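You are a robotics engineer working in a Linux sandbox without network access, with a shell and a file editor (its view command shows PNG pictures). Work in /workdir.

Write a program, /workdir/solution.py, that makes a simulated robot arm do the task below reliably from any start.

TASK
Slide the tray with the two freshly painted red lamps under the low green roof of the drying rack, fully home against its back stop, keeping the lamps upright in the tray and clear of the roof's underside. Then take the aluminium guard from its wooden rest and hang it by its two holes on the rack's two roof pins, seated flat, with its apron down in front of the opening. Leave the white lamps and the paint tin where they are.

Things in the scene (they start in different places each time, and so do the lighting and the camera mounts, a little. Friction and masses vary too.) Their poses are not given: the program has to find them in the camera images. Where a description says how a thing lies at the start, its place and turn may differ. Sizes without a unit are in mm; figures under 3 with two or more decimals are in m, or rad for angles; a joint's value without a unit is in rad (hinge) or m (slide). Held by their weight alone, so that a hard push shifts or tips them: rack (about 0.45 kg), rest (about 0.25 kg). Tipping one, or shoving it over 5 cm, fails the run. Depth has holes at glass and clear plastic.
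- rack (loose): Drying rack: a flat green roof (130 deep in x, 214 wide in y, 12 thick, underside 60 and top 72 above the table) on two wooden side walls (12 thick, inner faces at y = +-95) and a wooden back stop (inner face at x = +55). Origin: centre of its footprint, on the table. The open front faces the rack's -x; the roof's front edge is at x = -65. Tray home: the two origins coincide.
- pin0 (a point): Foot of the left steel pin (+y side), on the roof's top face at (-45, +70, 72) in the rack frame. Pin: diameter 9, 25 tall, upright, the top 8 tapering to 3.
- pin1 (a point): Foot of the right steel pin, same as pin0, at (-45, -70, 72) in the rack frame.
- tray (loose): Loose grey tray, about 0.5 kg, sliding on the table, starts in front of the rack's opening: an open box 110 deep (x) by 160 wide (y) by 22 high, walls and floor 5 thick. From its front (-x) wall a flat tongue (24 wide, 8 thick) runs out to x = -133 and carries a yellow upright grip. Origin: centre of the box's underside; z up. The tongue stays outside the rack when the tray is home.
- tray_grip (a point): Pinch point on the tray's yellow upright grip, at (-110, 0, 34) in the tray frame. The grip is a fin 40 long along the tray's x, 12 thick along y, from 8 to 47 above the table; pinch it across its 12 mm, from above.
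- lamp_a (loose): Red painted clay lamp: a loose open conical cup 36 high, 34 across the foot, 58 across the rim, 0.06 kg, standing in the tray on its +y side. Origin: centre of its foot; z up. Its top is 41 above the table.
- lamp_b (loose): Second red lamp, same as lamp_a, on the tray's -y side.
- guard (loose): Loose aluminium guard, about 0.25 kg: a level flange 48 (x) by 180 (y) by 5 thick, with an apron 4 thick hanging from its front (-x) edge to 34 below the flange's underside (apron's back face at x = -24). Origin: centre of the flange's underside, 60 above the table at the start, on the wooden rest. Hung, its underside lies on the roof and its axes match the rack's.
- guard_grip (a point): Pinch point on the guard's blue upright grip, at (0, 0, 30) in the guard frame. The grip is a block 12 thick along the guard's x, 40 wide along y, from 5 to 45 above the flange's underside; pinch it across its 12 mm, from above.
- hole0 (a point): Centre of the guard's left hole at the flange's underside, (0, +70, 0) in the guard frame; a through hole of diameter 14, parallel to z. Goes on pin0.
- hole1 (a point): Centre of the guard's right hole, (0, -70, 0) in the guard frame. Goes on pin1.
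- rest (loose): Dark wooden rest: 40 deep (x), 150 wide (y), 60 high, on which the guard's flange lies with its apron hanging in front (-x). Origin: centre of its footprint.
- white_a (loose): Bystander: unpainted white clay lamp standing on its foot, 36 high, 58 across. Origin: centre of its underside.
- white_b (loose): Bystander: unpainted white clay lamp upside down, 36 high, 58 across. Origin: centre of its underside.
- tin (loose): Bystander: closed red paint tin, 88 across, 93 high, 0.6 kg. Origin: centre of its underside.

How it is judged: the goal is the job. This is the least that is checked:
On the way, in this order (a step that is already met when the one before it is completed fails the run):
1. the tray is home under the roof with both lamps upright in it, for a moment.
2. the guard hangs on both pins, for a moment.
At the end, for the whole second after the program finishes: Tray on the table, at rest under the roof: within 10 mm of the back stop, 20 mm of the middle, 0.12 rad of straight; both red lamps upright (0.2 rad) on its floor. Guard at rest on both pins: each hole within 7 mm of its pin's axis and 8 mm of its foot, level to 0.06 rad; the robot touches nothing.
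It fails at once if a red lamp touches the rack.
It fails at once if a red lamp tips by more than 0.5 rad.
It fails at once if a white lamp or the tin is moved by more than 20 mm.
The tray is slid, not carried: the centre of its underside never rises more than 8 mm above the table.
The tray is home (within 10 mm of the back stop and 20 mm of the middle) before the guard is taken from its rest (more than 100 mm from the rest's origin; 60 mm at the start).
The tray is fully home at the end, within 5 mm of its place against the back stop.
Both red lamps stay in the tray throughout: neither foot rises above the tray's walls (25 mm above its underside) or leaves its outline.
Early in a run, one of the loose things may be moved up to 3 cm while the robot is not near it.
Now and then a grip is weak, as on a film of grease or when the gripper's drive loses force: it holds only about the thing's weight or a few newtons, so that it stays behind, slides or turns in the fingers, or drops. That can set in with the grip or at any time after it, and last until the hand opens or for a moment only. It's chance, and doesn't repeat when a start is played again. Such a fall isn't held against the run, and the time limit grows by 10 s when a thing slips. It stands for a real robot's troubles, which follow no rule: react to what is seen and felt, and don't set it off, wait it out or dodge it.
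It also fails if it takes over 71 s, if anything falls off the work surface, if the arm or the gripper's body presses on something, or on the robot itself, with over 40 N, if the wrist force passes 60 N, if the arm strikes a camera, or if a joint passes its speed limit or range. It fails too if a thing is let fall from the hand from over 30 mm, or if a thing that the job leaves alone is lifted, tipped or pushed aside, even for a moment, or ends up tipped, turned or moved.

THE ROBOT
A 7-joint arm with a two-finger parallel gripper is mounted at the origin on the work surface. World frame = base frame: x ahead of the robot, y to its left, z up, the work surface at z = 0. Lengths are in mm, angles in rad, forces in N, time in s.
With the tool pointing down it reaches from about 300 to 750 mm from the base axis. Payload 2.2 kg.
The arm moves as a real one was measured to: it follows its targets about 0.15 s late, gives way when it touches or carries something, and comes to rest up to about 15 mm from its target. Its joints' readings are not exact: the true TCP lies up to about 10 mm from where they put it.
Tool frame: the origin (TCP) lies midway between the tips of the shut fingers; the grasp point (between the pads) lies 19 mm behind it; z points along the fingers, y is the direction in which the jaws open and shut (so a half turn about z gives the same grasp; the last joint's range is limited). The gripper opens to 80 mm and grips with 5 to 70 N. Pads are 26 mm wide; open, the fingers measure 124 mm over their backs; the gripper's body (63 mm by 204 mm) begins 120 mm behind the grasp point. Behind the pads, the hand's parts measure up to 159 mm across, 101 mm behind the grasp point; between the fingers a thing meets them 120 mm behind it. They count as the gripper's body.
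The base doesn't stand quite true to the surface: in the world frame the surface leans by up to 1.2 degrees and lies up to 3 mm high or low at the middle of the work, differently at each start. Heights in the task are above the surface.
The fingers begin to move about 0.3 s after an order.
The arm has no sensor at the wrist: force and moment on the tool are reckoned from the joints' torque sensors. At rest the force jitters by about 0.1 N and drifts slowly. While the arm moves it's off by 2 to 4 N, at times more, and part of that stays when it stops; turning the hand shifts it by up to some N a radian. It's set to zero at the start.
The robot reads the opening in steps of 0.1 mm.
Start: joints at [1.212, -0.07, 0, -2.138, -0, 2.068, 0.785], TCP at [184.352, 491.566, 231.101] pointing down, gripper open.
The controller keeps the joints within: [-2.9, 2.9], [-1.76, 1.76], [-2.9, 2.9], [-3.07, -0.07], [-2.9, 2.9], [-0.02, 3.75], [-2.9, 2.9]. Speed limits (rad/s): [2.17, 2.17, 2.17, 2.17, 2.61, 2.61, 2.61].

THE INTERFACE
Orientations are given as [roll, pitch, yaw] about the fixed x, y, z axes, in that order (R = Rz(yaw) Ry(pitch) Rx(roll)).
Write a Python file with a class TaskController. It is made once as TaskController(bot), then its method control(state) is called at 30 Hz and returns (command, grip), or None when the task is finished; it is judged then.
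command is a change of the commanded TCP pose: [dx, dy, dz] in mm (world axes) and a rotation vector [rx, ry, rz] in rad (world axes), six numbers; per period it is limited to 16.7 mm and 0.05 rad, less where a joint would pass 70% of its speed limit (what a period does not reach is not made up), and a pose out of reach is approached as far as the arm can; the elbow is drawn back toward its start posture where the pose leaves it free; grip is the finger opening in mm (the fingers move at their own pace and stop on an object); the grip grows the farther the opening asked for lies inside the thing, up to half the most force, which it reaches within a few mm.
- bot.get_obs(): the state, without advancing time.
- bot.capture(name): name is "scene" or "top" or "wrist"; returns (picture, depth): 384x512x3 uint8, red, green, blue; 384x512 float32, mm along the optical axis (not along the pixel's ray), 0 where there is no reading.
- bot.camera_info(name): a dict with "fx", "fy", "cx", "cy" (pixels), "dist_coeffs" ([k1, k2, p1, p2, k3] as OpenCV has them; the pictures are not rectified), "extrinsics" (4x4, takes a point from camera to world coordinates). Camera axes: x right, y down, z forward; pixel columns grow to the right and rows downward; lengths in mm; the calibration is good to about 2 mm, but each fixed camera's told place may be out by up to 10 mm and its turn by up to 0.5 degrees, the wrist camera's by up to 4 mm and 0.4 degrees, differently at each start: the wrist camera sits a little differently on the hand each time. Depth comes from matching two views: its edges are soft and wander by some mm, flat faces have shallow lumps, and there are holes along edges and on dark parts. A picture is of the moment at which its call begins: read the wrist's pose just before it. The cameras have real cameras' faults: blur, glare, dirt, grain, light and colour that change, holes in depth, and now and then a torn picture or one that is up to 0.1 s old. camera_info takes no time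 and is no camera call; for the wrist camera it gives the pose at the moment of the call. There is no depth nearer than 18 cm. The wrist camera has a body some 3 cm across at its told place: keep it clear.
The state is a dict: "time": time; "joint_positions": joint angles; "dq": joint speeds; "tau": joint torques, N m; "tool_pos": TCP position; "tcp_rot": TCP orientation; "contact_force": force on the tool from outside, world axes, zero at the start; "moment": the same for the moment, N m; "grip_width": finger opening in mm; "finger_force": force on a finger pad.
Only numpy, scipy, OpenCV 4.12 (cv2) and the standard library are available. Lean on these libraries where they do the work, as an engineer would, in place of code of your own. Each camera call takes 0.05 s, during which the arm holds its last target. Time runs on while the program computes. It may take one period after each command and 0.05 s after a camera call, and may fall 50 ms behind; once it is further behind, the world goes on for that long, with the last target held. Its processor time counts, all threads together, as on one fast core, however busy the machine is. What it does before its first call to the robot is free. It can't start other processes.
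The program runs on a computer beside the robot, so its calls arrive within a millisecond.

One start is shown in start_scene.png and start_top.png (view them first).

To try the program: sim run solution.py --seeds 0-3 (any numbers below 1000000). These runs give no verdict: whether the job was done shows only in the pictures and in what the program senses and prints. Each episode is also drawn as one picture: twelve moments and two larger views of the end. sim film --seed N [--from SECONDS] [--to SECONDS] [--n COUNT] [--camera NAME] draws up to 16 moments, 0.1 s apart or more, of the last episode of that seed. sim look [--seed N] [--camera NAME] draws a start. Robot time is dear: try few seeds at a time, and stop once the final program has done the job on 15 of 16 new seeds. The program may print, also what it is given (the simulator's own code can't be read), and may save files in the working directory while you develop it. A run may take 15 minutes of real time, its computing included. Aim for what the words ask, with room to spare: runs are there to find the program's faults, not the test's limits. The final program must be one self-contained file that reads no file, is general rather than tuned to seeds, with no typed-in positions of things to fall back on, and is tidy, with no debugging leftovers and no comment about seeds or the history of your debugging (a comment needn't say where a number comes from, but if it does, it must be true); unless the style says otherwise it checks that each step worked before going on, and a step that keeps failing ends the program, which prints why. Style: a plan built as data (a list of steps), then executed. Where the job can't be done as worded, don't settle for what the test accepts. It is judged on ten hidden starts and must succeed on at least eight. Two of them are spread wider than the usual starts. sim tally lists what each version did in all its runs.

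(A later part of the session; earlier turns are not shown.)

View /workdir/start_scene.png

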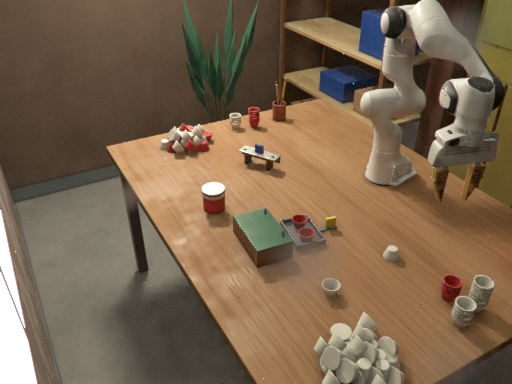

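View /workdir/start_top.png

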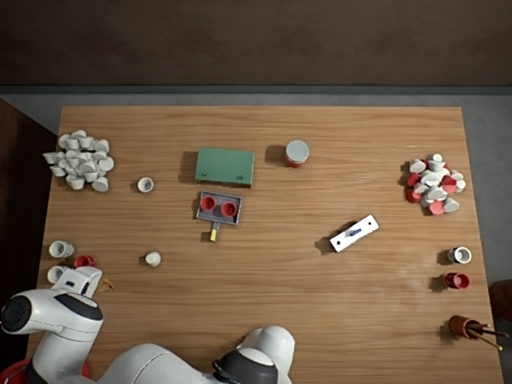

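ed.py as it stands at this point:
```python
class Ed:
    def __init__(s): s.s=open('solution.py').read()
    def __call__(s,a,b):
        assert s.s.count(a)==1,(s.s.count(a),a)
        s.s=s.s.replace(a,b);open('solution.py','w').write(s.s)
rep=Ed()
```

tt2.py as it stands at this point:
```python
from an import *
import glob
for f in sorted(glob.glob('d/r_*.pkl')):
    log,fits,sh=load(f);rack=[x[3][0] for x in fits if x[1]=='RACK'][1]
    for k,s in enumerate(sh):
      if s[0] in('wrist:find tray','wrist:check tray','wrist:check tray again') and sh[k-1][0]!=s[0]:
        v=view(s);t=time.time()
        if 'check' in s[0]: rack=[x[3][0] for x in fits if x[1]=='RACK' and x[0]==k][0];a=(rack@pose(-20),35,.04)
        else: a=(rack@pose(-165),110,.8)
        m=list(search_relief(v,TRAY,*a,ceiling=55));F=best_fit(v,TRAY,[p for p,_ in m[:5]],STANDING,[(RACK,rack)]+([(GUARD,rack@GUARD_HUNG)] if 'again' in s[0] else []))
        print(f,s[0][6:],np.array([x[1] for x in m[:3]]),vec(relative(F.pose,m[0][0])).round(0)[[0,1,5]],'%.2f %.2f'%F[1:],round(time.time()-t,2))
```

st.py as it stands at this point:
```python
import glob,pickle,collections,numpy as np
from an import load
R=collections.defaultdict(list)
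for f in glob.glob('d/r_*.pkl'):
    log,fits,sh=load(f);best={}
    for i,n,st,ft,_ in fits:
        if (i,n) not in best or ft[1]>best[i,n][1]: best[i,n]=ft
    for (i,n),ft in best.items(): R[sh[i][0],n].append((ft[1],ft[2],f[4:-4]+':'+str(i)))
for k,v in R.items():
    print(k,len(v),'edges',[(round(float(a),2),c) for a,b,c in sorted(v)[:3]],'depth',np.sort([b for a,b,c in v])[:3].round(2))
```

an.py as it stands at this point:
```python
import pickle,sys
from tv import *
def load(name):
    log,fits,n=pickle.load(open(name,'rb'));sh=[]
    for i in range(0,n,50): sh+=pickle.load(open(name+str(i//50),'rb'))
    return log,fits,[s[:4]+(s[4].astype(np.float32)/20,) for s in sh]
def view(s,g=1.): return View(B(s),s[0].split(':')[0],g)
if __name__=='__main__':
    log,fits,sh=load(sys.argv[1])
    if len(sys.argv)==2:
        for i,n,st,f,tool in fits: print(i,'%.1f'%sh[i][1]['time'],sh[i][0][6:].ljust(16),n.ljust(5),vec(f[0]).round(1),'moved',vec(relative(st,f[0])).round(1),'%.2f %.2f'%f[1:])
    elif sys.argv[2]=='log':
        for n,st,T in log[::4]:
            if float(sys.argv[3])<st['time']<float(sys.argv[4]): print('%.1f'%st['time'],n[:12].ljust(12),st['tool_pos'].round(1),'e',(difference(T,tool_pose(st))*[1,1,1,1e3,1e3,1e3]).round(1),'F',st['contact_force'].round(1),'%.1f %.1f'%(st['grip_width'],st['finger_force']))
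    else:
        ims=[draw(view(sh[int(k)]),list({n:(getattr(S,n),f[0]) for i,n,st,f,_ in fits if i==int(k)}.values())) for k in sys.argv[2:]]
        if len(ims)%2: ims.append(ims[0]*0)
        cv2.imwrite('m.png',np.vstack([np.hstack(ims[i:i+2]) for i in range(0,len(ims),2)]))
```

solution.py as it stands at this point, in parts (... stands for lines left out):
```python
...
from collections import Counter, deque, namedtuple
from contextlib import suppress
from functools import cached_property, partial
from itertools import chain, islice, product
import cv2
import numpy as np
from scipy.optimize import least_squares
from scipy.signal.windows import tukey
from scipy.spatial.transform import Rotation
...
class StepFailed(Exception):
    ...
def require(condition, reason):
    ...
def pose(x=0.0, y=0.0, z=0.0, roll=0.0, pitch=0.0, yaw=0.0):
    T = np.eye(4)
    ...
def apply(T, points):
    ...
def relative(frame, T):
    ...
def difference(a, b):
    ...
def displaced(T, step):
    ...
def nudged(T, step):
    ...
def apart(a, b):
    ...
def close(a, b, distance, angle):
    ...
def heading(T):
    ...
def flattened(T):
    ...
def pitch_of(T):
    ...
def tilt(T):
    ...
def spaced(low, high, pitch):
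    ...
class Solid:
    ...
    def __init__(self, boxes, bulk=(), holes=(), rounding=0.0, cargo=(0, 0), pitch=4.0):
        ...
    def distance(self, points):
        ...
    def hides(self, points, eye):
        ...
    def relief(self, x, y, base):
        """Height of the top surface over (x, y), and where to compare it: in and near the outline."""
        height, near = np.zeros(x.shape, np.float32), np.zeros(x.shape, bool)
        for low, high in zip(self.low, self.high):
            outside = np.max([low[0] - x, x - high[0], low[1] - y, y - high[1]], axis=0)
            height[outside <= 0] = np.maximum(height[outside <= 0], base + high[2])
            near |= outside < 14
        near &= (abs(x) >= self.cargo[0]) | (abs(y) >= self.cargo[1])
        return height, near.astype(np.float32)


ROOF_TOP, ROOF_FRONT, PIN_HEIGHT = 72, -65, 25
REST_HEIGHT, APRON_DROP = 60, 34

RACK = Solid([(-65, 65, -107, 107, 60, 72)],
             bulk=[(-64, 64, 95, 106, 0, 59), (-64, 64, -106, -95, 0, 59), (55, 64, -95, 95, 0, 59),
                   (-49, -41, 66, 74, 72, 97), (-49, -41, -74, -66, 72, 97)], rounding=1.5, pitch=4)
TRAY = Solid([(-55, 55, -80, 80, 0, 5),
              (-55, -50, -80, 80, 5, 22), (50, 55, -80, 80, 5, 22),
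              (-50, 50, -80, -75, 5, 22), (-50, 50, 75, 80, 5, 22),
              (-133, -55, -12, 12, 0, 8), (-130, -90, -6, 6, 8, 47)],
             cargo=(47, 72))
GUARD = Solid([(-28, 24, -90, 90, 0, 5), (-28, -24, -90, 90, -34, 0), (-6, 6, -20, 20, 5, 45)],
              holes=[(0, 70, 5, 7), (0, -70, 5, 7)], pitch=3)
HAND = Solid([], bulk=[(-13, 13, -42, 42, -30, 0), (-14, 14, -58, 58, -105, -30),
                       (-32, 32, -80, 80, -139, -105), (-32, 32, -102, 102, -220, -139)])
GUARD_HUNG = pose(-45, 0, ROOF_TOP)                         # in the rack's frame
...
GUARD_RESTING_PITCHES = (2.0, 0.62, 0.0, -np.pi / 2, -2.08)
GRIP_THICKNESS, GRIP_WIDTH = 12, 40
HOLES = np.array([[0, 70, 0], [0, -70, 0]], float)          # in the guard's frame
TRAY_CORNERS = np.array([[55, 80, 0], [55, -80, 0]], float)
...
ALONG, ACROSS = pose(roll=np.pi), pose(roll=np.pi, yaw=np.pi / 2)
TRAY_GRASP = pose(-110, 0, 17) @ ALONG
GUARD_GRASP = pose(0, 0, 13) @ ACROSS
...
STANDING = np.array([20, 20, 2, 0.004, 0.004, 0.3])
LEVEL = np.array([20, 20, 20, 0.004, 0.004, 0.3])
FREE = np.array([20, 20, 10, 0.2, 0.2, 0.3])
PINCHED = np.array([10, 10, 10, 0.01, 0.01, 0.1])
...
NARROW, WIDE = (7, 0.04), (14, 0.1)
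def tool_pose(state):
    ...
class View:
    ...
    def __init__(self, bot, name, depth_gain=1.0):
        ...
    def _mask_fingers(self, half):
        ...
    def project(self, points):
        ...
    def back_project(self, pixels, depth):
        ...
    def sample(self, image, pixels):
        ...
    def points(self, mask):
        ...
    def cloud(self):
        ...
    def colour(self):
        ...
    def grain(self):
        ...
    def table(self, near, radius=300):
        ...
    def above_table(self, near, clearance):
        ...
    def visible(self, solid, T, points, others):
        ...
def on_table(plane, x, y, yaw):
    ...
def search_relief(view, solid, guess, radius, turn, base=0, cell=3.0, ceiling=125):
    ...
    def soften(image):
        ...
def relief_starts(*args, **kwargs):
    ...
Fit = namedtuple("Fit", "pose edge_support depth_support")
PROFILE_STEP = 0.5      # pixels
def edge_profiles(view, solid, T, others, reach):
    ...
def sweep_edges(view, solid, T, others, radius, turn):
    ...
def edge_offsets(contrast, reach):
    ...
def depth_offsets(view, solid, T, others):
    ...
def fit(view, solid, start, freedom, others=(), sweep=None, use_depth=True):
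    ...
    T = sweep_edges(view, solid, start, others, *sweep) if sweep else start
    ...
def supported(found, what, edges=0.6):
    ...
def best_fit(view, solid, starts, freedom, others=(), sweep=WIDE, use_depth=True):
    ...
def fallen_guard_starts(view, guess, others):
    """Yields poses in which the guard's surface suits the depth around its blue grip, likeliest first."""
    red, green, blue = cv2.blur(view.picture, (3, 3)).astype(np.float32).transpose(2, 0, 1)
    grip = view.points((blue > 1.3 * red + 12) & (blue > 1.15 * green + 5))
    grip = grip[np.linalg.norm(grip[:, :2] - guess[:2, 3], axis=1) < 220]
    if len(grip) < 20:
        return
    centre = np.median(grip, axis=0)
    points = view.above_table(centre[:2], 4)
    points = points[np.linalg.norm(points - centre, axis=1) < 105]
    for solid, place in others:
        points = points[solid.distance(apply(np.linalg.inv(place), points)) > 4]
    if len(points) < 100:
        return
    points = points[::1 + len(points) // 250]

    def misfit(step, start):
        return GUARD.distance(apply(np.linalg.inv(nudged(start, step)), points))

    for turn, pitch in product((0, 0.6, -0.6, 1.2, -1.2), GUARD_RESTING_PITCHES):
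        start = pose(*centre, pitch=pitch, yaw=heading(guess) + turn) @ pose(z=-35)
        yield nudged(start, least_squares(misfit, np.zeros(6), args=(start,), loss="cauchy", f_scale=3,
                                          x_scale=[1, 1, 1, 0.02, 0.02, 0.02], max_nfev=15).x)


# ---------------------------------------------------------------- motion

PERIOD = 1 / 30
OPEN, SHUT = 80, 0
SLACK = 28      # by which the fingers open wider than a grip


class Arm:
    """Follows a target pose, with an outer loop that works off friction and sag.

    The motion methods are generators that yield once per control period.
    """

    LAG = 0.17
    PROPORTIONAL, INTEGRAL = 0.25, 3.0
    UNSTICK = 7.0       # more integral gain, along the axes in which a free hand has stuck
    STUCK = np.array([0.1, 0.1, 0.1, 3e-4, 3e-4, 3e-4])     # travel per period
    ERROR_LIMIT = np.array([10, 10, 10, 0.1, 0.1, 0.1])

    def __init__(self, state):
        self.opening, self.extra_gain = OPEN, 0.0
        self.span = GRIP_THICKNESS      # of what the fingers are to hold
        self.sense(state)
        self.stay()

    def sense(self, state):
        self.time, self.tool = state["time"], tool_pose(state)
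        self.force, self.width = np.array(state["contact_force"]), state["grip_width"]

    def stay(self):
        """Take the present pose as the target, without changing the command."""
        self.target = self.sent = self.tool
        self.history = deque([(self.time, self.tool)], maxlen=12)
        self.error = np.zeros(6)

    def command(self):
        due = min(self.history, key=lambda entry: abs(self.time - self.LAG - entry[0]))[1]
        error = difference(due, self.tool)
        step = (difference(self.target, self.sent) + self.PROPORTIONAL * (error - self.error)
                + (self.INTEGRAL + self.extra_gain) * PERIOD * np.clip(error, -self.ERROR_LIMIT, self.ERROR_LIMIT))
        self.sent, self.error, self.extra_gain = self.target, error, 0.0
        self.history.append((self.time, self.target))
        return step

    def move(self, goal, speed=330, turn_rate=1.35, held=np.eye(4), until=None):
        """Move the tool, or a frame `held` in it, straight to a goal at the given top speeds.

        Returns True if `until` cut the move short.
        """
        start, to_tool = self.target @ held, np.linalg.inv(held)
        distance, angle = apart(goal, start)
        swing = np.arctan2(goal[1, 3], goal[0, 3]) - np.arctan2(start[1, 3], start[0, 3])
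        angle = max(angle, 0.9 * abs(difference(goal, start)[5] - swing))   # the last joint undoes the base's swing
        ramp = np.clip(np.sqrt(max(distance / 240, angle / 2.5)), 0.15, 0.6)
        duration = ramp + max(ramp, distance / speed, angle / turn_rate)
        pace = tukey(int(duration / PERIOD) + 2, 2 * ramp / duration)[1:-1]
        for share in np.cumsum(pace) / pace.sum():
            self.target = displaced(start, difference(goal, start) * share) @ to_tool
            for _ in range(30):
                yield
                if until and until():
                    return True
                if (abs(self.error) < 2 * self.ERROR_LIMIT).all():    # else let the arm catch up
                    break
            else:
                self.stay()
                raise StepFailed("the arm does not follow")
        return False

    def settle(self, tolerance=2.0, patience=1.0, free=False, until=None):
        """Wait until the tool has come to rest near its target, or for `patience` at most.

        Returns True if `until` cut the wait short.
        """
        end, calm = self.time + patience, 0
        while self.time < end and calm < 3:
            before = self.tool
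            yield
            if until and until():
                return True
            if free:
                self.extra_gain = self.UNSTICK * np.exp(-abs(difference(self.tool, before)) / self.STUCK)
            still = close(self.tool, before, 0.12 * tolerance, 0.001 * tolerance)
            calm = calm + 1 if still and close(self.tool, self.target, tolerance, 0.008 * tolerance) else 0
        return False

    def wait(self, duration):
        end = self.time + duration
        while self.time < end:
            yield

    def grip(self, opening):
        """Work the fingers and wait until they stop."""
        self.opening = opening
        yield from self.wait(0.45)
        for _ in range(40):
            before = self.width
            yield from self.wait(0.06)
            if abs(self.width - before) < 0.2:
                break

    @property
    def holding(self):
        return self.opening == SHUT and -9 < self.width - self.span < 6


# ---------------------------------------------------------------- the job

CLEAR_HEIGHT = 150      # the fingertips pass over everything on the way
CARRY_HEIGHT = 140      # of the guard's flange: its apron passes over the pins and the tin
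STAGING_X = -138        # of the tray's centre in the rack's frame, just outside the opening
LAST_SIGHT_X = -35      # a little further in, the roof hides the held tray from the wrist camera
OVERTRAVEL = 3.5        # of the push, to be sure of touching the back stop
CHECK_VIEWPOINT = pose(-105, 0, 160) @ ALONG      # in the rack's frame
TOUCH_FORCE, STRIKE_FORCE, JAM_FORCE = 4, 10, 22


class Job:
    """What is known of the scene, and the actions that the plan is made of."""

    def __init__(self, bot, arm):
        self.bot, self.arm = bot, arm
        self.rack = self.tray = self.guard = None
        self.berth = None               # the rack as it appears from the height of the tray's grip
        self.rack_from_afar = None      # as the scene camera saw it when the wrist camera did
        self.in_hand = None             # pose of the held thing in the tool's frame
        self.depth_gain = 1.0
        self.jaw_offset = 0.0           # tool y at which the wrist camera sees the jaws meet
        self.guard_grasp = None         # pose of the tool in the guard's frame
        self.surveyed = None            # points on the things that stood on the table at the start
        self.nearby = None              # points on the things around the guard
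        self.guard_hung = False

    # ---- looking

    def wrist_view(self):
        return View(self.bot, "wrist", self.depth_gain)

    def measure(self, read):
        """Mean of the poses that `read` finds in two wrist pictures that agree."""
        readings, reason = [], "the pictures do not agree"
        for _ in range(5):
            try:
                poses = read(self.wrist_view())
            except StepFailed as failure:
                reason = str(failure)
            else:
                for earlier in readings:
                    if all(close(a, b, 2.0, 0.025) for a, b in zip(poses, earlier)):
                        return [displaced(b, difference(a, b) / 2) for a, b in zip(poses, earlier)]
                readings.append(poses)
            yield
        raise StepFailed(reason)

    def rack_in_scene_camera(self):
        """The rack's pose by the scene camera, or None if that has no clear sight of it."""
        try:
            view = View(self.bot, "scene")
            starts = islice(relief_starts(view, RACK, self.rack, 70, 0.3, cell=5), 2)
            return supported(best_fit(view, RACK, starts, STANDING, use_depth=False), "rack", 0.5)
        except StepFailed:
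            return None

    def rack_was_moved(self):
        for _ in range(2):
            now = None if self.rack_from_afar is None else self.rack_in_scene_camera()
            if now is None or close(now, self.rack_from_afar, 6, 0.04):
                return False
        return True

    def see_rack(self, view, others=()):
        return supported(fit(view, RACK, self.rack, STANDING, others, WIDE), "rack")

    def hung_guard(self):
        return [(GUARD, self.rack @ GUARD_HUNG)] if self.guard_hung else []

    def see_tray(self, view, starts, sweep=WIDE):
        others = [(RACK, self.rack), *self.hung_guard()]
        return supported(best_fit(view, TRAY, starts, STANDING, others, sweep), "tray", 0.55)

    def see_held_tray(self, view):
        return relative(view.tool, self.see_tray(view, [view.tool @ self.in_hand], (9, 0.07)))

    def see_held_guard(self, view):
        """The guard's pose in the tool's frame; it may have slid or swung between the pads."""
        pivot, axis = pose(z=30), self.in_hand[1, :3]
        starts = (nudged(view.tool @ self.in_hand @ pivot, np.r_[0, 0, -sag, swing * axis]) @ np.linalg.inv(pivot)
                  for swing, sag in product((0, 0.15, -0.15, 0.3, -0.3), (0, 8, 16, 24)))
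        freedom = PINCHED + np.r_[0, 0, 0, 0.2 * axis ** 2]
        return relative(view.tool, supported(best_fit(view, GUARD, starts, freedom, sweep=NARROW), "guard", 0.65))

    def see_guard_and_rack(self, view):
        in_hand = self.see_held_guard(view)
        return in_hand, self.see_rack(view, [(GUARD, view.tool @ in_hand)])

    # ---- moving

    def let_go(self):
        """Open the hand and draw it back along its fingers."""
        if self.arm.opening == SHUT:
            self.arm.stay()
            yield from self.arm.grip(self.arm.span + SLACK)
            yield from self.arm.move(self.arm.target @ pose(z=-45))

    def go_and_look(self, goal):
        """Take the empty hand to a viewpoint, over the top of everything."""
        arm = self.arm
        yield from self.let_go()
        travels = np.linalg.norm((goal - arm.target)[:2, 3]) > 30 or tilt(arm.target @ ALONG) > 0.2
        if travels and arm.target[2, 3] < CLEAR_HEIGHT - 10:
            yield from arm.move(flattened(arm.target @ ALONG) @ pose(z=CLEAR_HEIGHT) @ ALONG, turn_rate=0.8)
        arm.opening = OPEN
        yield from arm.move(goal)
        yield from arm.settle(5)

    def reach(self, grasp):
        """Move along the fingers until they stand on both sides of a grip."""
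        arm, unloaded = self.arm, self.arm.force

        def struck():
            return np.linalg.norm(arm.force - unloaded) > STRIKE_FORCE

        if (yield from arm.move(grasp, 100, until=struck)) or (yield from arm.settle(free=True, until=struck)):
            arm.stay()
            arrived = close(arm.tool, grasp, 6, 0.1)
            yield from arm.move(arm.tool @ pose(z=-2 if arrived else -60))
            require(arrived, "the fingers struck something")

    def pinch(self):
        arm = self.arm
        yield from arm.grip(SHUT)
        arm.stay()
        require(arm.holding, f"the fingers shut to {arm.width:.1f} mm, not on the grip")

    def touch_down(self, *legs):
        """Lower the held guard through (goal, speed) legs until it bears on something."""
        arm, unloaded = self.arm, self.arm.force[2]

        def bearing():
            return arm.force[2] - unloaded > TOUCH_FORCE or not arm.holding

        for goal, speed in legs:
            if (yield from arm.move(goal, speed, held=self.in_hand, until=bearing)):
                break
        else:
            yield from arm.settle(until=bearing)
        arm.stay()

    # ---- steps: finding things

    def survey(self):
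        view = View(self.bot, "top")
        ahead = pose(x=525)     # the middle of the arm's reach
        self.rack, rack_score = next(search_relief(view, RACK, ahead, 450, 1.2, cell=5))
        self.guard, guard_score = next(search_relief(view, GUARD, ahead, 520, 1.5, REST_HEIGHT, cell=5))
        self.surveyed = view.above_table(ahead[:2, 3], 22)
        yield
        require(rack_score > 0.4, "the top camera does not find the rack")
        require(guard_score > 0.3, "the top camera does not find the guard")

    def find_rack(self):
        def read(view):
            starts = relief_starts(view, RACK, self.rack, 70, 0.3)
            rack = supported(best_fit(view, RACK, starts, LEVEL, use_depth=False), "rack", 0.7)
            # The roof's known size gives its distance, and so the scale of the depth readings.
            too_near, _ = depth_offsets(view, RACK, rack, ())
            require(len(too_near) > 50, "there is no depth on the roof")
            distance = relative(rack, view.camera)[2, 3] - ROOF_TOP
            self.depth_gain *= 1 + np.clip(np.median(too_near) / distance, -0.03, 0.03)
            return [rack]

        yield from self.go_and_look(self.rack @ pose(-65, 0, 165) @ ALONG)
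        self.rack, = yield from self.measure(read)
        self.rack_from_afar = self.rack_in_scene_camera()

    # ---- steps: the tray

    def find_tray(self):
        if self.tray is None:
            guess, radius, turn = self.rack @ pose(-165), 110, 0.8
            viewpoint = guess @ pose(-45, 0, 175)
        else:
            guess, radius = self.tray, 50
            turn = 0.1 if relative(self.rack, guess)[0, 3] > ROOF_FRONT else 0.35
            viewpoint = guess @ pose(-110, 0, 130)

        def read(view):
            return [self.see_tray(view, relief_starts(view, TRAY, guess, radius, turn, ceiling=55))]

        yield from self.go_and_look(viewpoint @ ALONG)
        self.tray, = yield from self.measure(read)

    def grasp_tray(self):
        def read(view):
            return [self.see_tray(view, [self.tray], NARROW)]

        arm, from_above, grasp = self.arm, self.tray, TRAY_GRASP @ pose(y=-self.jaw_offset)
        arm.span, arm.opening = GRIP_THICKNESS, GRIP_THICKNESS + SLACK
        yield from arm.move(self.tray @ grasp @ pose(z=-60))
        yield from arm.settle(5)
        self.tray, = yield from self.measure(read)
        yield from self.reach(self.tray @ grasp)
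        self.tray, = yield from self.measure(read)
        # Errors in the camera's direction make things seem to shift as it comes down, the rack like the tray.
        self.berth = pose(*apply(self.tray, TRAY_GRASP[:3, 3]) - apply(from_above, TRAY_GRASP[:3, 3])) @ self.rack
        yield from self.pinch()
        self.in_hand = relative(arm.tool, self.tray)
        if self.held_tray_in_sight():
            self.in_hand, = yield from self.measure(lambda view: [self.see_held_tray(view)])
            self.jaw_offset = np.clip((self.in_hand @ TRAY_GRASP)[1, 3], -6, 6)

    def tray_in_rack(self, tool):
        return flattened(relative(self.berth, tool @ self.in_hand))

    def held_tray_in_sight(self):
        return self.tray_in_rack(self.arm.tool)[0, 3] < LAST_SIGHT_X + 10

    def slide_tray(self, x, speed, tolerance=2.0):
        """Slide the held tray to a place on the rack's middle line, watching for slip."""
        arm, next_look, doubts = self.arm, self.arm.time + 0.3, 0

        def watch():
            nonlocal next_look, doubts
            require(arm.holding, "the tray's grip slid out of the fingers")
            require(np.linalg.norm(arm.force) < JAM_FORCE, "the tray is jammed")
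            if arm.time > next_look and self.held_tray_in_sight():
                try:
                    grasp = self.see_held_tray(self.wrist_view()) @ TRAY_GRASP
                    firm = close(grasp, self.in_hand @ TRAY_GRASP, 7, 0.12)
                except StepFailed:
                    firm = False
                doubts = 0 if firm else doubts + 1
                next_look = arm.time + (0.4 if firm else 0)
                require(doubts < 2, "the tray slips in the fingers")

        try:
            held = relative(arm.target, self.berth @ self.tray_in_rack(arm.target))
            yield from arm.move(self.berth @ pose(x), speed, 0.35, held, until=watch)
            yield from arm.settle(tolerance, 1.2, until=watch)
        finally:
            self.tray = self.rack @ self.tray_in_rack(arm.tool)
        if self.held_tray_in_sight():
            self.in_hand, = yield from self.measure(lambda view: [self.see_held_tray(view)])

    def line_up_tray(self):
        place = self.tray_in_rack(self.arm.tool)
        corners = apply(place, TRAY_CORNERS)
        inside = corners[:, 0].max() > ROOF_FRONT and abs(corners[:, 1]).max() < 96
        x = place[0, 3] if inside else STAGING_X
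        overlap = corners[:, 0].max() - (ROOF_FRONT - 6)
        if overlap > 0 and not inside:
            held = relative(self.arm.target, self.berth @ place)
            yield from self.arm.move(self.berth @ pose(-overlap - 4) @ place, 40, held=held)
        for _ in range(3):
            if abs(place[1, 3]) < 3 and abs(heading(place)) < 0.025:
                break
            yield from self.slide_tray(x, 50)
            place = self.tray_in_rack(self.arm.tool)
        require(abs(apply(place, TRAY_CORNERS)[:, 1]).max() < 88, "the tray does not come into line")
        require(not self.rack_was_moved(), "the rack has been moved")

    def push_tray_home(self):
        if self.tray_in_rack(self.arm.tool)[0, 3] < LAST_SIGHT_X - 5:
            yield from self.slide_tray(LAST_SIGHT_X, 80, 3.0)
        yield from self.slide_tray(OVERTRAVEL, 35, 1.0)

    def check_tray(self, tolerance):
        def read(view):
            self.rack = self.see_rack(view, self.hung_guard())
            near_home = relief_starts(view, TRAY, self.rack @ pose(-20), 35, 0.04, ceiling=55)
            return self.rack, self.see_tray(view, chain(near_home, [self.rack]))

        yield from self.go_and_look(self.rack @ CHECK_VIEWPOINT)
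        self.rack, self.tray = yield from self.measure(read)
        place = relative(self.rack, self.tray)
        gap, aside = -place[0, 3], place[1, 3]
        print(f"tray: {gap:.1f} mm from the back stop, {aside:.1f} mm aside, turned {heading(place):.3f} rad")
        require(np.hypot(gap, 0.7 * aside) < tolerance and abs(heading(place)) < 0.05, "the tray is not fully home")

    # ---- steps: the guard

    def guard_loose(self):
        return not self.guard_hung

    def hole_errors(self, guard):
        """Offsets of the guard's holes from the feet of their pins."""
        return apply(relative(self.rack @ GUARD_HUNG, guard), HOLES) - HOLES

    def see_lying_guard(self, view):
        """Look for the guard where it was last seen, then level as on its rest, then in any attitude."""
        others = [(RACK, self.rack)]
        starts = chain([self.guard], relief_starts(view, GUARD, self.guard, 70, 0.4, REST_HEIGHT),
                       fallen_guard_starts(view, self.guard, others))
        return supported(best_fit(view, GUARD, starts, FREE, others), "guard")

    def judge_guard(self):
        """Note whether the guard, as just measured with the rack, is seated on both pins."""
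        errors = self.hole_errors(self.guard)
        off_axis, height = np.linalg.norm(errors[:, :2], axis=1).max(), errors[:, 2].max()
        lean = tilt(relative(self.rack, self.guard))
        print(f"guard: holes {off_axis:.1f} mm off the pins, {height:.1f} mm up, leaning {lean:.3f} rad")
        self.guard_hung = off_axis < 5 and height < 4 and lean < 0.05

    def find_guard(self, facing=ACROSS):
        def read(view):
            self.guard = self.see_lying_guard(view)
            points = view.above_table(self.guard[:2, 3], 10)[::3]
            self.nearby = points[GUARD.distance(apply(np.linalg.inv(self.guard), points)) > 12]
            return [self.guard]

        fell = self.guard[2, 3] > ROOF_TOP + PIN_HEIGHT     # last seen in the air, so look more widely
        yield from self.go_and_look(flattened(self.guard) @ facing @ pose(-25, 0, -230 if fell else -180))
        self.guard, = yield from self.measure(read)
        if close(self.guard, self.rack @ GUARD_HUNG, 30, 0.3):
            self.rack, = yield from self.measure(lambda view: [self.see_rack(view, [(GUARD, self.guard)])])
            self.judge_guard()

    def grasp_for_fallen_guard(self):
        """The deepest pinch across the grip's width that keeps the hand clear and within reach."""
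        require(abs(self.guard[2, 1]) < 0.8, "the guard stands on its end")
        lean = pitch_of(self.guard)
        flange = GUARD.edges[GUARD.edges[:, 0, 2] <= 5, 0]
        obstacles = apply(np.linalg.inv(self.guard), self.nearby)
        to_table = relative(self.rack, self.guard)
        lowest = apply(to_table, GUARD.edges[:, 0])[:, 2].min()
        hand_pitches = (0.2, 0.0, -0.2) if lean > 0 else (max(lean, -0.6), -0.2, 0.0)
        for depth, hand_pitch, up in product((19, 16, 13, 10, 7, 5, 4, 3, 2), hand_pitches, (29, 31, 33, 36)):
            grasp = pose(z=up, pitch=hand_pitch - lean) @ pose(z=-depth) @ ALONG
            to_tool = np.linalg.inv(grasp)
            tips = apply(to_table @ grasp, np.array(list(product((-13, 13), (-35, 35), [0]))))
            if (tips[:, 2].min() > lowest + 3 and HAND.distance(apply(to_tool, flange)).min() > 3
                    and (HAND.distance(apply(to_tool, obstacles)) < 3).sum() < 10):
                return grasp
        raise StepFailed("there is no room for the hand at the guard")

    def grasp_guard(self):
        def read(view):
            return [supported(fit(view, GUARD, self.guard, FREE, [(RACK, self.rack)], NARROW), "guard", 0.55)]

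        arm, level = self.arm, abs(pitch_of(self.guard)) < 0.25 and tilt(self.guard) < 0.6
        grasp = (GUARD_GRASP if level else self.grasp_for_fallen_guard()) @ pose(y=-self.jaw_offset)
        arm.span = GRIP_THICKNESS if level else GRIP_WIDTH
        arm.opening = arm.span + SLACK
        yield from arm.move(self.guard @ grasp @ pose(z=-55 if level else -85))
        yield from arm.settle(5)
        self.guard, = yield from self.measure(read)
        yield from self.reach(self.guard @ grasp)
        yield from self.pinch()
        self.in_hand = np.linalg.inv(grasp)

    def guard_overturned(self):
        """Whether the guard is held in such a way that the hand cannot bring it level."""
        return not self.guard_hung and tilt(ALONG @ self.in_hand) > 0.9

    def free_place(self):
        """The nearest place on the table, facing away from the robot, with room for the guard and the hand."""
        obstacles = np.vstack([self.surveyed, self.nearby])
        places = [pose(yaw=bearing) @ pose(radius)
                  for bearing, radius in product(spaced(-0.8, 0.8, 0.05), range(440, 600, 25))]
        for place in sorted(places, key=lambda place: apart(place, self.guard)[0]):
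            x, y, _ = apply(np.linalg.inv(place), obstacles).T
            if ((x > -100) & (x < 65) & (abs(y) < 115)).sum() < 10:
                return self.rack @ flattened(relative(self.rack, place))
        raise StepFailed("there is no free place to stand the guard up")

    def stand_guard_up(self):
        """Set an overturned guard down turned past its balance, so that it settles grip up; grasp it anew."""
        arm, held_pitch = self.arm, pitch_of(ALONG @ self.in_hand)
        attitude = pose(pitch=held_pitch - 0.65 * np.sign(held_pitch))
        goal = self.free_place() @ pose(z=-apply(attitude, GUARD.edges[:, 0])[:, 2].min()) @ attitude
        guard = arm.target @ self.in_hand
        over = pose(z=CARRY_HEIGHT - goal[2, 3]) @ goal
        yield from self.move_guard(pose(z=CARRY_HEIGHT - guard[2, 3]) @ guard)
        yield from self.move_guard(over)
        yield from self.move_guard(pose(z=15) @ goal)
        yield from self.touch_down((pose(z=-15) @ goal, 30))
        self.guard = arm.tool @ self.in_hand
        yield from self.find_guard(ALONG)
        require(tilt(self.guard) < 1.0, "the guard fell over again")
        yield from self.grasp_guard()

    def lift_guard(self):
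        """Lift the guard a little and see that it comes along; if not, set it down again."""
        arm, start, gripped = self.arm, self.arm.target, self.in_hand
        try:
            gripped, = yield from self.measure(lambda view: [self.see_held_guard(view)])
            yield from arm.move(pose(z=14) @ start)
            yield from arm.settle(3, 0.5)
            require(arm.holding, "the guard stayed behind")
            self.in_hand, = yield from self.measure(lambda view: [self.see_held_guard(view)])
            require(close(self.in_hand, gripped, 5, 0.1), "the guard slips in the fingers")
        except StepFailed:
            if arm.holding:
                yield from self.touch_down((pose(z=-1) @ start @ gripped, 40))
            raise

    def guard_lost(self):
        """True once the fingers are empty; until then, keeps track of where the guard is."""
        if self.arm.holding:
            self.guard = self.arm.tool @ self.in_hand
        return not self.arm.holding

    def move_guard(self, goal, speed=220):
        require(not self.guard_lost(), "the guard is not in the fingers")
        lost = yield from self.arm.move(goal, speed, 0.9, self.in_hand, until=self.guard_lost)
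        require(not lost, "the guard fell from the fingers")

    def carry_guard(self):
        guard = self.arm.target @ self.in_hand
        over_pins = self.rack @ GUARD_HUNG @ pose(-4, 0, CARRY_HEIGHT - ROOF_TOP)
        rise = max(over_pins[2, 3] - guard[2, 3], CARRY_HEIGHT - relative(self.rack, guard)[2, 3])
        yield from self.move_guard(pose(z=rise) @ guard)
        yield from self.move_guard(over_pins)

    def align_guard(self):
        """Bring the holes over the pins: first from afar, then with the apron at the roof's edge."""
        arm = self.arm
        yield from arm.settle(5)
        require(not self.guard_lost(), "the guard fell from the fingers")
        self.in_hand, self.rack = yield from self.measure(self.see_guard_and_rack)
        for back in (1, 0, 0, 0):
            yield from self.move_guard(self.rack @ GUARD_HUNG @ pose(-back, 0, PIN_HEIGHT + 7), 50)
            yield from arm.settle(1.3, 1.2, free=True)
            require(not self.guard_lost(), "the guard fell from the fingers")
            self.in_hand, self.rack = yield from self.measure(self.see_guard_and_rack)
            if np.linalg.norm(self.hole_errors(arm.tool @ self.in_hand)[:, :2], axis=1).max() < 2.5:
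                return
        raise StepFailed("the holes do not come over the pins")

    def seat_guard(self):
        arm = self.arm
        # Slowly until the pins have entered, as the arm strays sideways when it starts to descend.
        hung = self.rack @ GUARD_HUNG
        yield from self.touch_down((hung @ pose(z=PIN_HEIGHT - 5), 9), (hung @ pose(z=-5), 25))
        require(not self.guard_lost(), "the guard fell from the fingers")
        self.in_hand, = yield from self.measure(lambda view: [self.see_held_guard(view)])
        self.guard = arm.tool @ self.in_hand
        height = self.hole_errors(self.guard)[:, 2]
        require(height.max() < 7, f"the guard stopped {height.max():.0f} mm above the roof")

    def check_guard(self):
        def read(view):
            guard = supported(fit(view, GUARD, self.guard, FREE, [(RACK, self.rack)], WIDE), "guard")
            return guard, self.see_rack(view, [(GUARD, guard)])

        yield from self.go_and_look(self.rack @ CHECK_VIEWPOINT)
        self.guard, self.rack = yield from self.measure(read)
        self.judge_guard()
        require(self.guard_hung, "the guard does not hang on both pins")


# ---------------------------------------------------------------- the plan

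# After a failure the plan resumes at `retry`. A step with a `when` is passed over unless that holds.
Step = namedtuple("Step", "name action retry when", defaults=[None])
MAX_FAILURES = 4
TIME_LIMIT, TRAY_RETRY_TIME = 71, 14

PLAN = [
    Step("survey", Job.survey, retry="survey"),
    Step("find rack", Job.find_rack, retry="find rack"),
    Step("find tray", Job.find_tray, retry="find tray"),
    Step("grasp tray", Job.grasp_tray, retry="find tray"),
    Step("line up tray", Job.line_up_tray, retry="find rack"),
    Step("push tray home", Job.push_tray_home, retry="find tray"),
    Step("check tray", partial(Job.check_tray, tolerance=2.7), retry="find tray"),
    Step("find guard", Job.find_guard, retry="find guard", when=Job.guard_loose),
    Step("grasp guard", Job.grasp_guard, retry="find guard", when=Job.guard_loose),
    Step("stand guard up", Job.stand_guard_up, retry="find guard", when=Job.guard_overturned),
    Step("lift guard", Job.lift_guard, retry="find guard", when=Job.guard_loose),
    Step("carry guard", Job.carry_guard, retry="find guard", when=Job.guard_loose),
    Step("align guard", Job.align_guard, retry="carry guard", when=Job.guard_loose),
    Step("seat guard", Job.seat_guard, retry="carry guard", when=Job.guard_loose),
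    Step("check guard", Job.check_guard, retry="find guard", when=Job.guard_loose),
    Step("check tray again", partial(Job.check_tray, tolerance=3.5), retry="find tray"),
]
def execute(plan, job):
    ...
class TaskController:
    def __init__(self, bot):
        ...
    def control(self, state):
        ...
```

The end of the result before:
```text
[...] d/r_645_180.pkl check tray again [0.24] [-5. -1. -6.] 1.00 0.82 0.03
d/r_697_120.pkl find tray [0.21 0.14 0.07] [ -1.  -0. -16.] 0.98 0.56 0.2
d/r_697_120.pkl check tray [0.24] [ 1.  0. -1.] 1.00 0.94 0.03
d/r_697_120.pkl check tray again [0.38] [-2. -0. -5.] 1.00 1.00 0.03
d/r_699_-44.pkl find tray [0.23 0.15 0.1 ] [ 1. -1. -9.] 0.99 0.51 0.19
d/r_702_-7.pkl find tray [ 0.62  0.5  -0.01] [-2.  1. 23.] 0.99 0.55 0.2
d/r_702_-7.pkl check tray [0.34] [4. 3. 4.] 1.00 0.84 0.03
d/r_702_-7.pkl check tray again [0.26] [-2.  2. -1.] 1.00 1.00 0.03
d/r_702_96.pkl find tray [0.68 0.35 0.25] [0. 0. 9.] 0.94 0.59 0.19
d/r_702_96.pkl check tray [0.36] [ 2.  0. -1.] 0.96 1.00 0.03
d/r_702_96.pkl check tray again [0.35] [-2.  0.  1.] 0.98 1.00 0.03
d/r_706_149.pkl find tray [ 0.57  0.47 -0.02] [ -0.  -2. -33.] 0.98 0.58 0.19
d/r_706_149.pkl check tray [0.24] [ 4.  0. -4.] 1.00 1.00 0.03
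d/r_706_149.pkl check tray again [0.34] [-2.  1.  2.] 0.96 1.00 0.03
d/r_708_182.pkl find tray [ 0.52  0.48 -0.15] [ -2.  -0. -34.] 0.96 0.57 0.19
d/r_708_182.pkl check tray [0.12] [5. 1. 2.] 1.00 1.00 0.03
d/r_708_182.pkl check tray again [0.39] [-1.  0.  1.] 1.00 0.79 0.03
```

```bash
cd /workdir; python3 - <<'E'
from ed import rep
rep("             cargo=(47, 72))","             bulk=[(-38, 38, -66, 66, 5, 20)], cargo=(47, 72))       # the lamps stand somewhere in there")
E
OMP_NUM_THREADS=1 python3 tt2.py | grep find; cat solution.py tail.py > dev.py; rm d/r_*; sim run dev.py --seeds 25,28-32 | grep -v "drawn"; python3 st.py | grep -v "1.0, .*1.0, .*1.0, "; for f in d/r_*.pkl; do python3 an.py $f log 0 70 | grep "seat guard" | awk '{print}' | python3 -c "
import sys,re
print(max(abs(float(re.findall(r'-?[\d.]+',l.split(' e [')[1])[0])) for l in sys.stdin))"; done
```

```text
d/r_633_225.pkl find tray [0.68 0.37 0.29] [-0.  2.  1.] 0.94 0.88 0.22
d/r_645_180.pkl find tray [0.69 0.43 0.  ] [ -1.  -2. -20.] 0.98 0.97 0.11
d/r_697_120.pkl find tray [0.22 0.15 0.07] [ -1.  -0. -16.] 0.97 0.90 0.11
d/r_699_-44.pkl find tray [0.24 0.15 0.11] [ 1. -1. -9.] 0.99 0.83 0.11
d/r_702_-7.pkl find tray [0.63 0.51 0.  ] [-2.  1. 23.] 0.99 0.90 0.11
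d/r_702_96.pkl find tray [0.68 0.36 0.26] [0. 0. 9.] 0.93 0.97 0.11
d/r_706_149.pkl find tray [ 0.58  0.48 -0.01] [ -3.  -2. -33.] 0.98 0.86 0.11
d/r_708_182.pkl find tray [ 0.52  0.49 -0.15] [ -2.  -0. -34.] 0.96 0.85 0.11
seed 25: ran (42.52 s, 0.53 s of it while the program computed)
  peaks (forces smoothed over 0.04 s; joint_speed as a share of its limit): {'wrist_N': 5.11, 'joint_speed': 0.63}
  printed:
    tray: 0.4 mm from the back stop, -2.8 mm aside, turned 0.003 rad
    guard: holes 1.5 mm off the pins, 0.6 mm up, leaning 0.003 rad
    tray: 0.6 mm from the back stop, -3.1 mm aside, turned 0.001 rad
    41.1 s: the tray is home and the guard hangs on its pins
    d/r_699_-44.pkl gain 1.0011 jaw -1.1 survey@0.0 find rack@0.2 find tray@4.0 grasp tray@6.2 line up tray@10.8 push tray home@12.3 check tray@16.5 find guard@19.6 grasp guard@22.3 lift guard@26.2 carry guard@27.4 align guard@31.0 seat guard@32.9 check guard@35.8 check tray again@40.4
seed 28: ran (43.66 s, 0.51 s of it while the program computed)
  peaks (forces smoothed over 0.04 s; joint_speed as a share of its limit): {'wrist_N': 5.05, 'joint_speed': 0.6}
  printed:
    tray: 0.7 mm from the back stop, -2.2 mm aside, turned 0.005 rad
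    guard: holes 1.2 mm off the pins, 0.6 mm up, leaning 0.004 rad
    tray: 0.6 mm from the back stop, -3.0 mm aside, turned -0.000 rad
    42.2 s: the tray is home and the guard hangs on its pins
    d/r_655_235.pkl gain 1.0029 jaw -0.2 survey@0.0 find rack@0.2 find tray@3.4 grasp tray@5.6 line up tray@10.2 push tray home@11.6 check tray@16.0 find guard@19.1 grasp guard@22.1 lift guard@26.0 carry guard@27.1 align guard@31.6 seat guard@34.1 check guard@36.9 check tray again@41.5
seed 29: ran (44.04 s, 0.44 s of it while the program computed)
  peaks (forces smoothed over 0.04 s; joint_speed as a share of its limit): {'wrist_N': 3.57, 'joint_speed': 0.64}
  printed:
    tray: 0.4 mm from the back stop, -2.3 mm aside, turned -0.001 rad
    guard: holes 1.1 mm off the pins, 0.6 mm up, leaning 0.005 rad
    tray: 0.4 mm from the back stop, -2.0 mm aside, turned 0.001 rad
    42.7 s: the tray is home and the guard hangs on its pins
    d/r_718_91.pkl gain 1.0009 jaw 1.7 survey@0.0 find rack@0.2 find tray@3.8 grasp tray@6.0 line up tray@10.6 push tray home@12.4 check tray@16.6 find guard@19.7 grasp guard@22.7 lift guard@26.7 carry guard@27.9 align guard@31.6 seat guard@34.7 check guard@37.5 check tray again@42.2
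seed 30: ran (44.9 s, 0.37 s of it while the program computed)
  peaks (forces smoothed over 0.04 s; joint_speed as a share of its limit): {'wrist_N': 5.41, 'joint_speed': 0.62}
  printed:
    tray: 1.0 mm from the back stop, -1.1 mm aside, turned -0.001 rad
    guard: holes 1.3 mm off the pins, 0.5 mm up, leaning 0.003 rad
    tray: 0.8 mm from the back stop, -1.3 mm aside, turned -0.002 rad
    43.5 s: the tray is home and the guard hangs on its pins
    d/r_629_195.pkl gain 1.0012 jaw 1.3 survey@0.0 find rack@0.2 find tray@3.1 grasp tray@5.2 line up tray@9.8 push tray home@12.4 check tray@17.0 find guard@20.1 grasp guard@23.6 lift guard@27.5 carry guard@28.7 align guard@32.7 seat guard@35.5 check guard@38.3 check tray again@43.0
seed 31: ran (43.78 s, 0.44 s of it while the program computed)
  peaks (forces smoothed over 0.04 s; joint_speed as a share of its limit): {'wrist_N': 4.16, 'joint_speed': 0.62}
  printed:
    tray: 0.2 mm from the back stop, -1.4 mm aside, turned 0.001 rad
    guard: holes 1.6 mm off the pins, 0.5 mm up, leaning 0.005 rad
    tray: 0.1 mm from the back stop, -1.6 mm aside, turned 0.001 rad
    42.4 s: the tray is home and the guard hangs on its pins
    d/r_704_5.pkl gain 1.0041 jaw 4.6 survey@0.0 find rack@0.2 find tray@3.9 grasp tray@6.0 line up tray@10.6 push tray home@12.9 check tray@17.9 find guard@21.0 grasp guard@23.4 lift guard@27.4 carry guard@28.6 align guard@32.1 seat guard@34.2 check guard@37.0 check tray again@41.6
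seed 32: ran (45.32 s, 0.45 s of it while the program computed)
  peaks (forces smoothed over 0.04 s; joint_speed as a share of its limit): {'wrist_N': 4.42, 'joint_speed': 0.59}
  printed:
    tray: 0.5 mm from the back stop, -2.1 mm aside, turned 0.000 rad
    guard: holes 1.2 mm off the pins, 0.8 mm up, leaning 0.005 rad
    tray: 0.5 mm from the back stop, -2.3 mm aside, turned -0.001 rad
    43.9 s: the tray is home and the guard hangs on its pins
    d/r_671_221.pkl gain 1.0063 jaw 0.9 survey@0.0 find rack@0.2 find tray@3.5 grasp tray@5.6 line up tray@10.2 push tray home@12.8 check tray@17.0 find guard@20.1 grasp guard@23.7 lift guard@27.6 carry guard@28.8 align guard@33.4 seat guard@36.0 check guard@38.8 check tray again@43.4
6 run
('wrist:find rack', 'RACK') 12 edges [(0.98, '629_195:1'), (1.0, '718_91:1'), (1.0, '718_91:2')] depth [nan nan nan]
('scene:find rack', 'RACK') 6 edges [(0.66, '704_5:3'), (0.67, '699_-44:3'), (0.68, '671_221:3')] depth [nan nan nan]
('wrist:find tray', 'TRAY') 12 edges [(0.9, '718_91:4'), (0.91, '718_91:5'), (0.92, '704_5:5')] depth [0.73 0.76 0.81]
('wrist:grasp tray', 'TRAY') 36 edges [(0.85, '655_235:9'), (0.86, '718_91:8'), (0.88, '655_235:8')] depth [0.97 1.   1.  ]
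('wrist:line up tray', 'TRAY') 40 edges [(0.87, '655_235:13'), (0.87, '655_235:14'), (0.91, '629_195:15')] depth [1. 1. 1.]
('scene:line up tray', 'RACK') 6 edges [(0.65, '704_5:20'), (0.66, '629_195:20'), (0.68, '671_221:20')] depth [nan nan nan]
('wrist:push tray home', 'TRAY') 54 edges [(0.6, '655_235:23'), (0.6, '655_235:24'), (0.6, '655_235:25')] depth [1. 1. 1.]
('wrist:check tray', 'TRAY') 12 edges [(0.96, '655_235:28'), (0.98, '629_195:31'), (0.98, '718_91:29')] depth [0.88 0.94 0.94]
('wrist:find guard', 'GUARD') 12 edges [(0.98, '655_235:30'), (0.98, '655_235:29'), (0.99, '699_-44:30')] depth [0.95 0.96 0.96]
('wrist:grasp guard', 'GUARD') 12 edges [(0.93, '655_235:31'), (0.93, '655_235:32'), (0.95, '699_-44:32')] depth [0.96 0.97 0.97]
('wrist:lift guard', 'GUARD') 24 edges [(0.92, '699_-44:33'), (0.93, '699_-44:34'), (0.93, '655_235:34')] depth [0.97 0.97 0.97]
('wrist:align guard', 'GUARD') 24 edges [(0.92, '699_-44:37'), (0.92, '699_-44:38'), (0.92, '655_235:37')] depth [0.97 0.98 0.98]
('wrist:align guard', 'RACK') 24 edges [(0.89, '655_235:40'), (0.93, '671_221:43'), (0.93, '718_91:40')] depth [0.97 0.98 0.99]
('wrist:seat guard', 'GUARD') 12 edges [(0.9, '629_195:44'), (0.9, '629_195:45'), (0.91, '655_235:41')] depth [0.98 0.99 0.99]
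('wrist:check guard', 'GUARD') 12 edges [(0.96, '655_235:43'), (0.96, '718_91:45'), (0.97, '629_195:46')] depth [0.98 0.98 0.98]
('wrist:check guard', 'RACK') 12 edges [(0.98, '718_91:45'), (1.0, '629_195:46'), (1.0, '629_195:47')] depth [1. 1. 1.]
('wrist:check tray again', 'RACK') 12 edges [(0.97, '655_235:46'), (0.98, '718_91:46'), (0.98, '718_91:47')] depth [0.9  0.9  0.92]
('wrist:check tray again', 'TRAY') 12 edges [(0.71, '655_235:45'), (0.79, '655_235:46'), (0.98, '699_-44:45')] depth [0.82 0.86 0.93]
2.0
1.2
2.5
1.4
1.8
3.2
```

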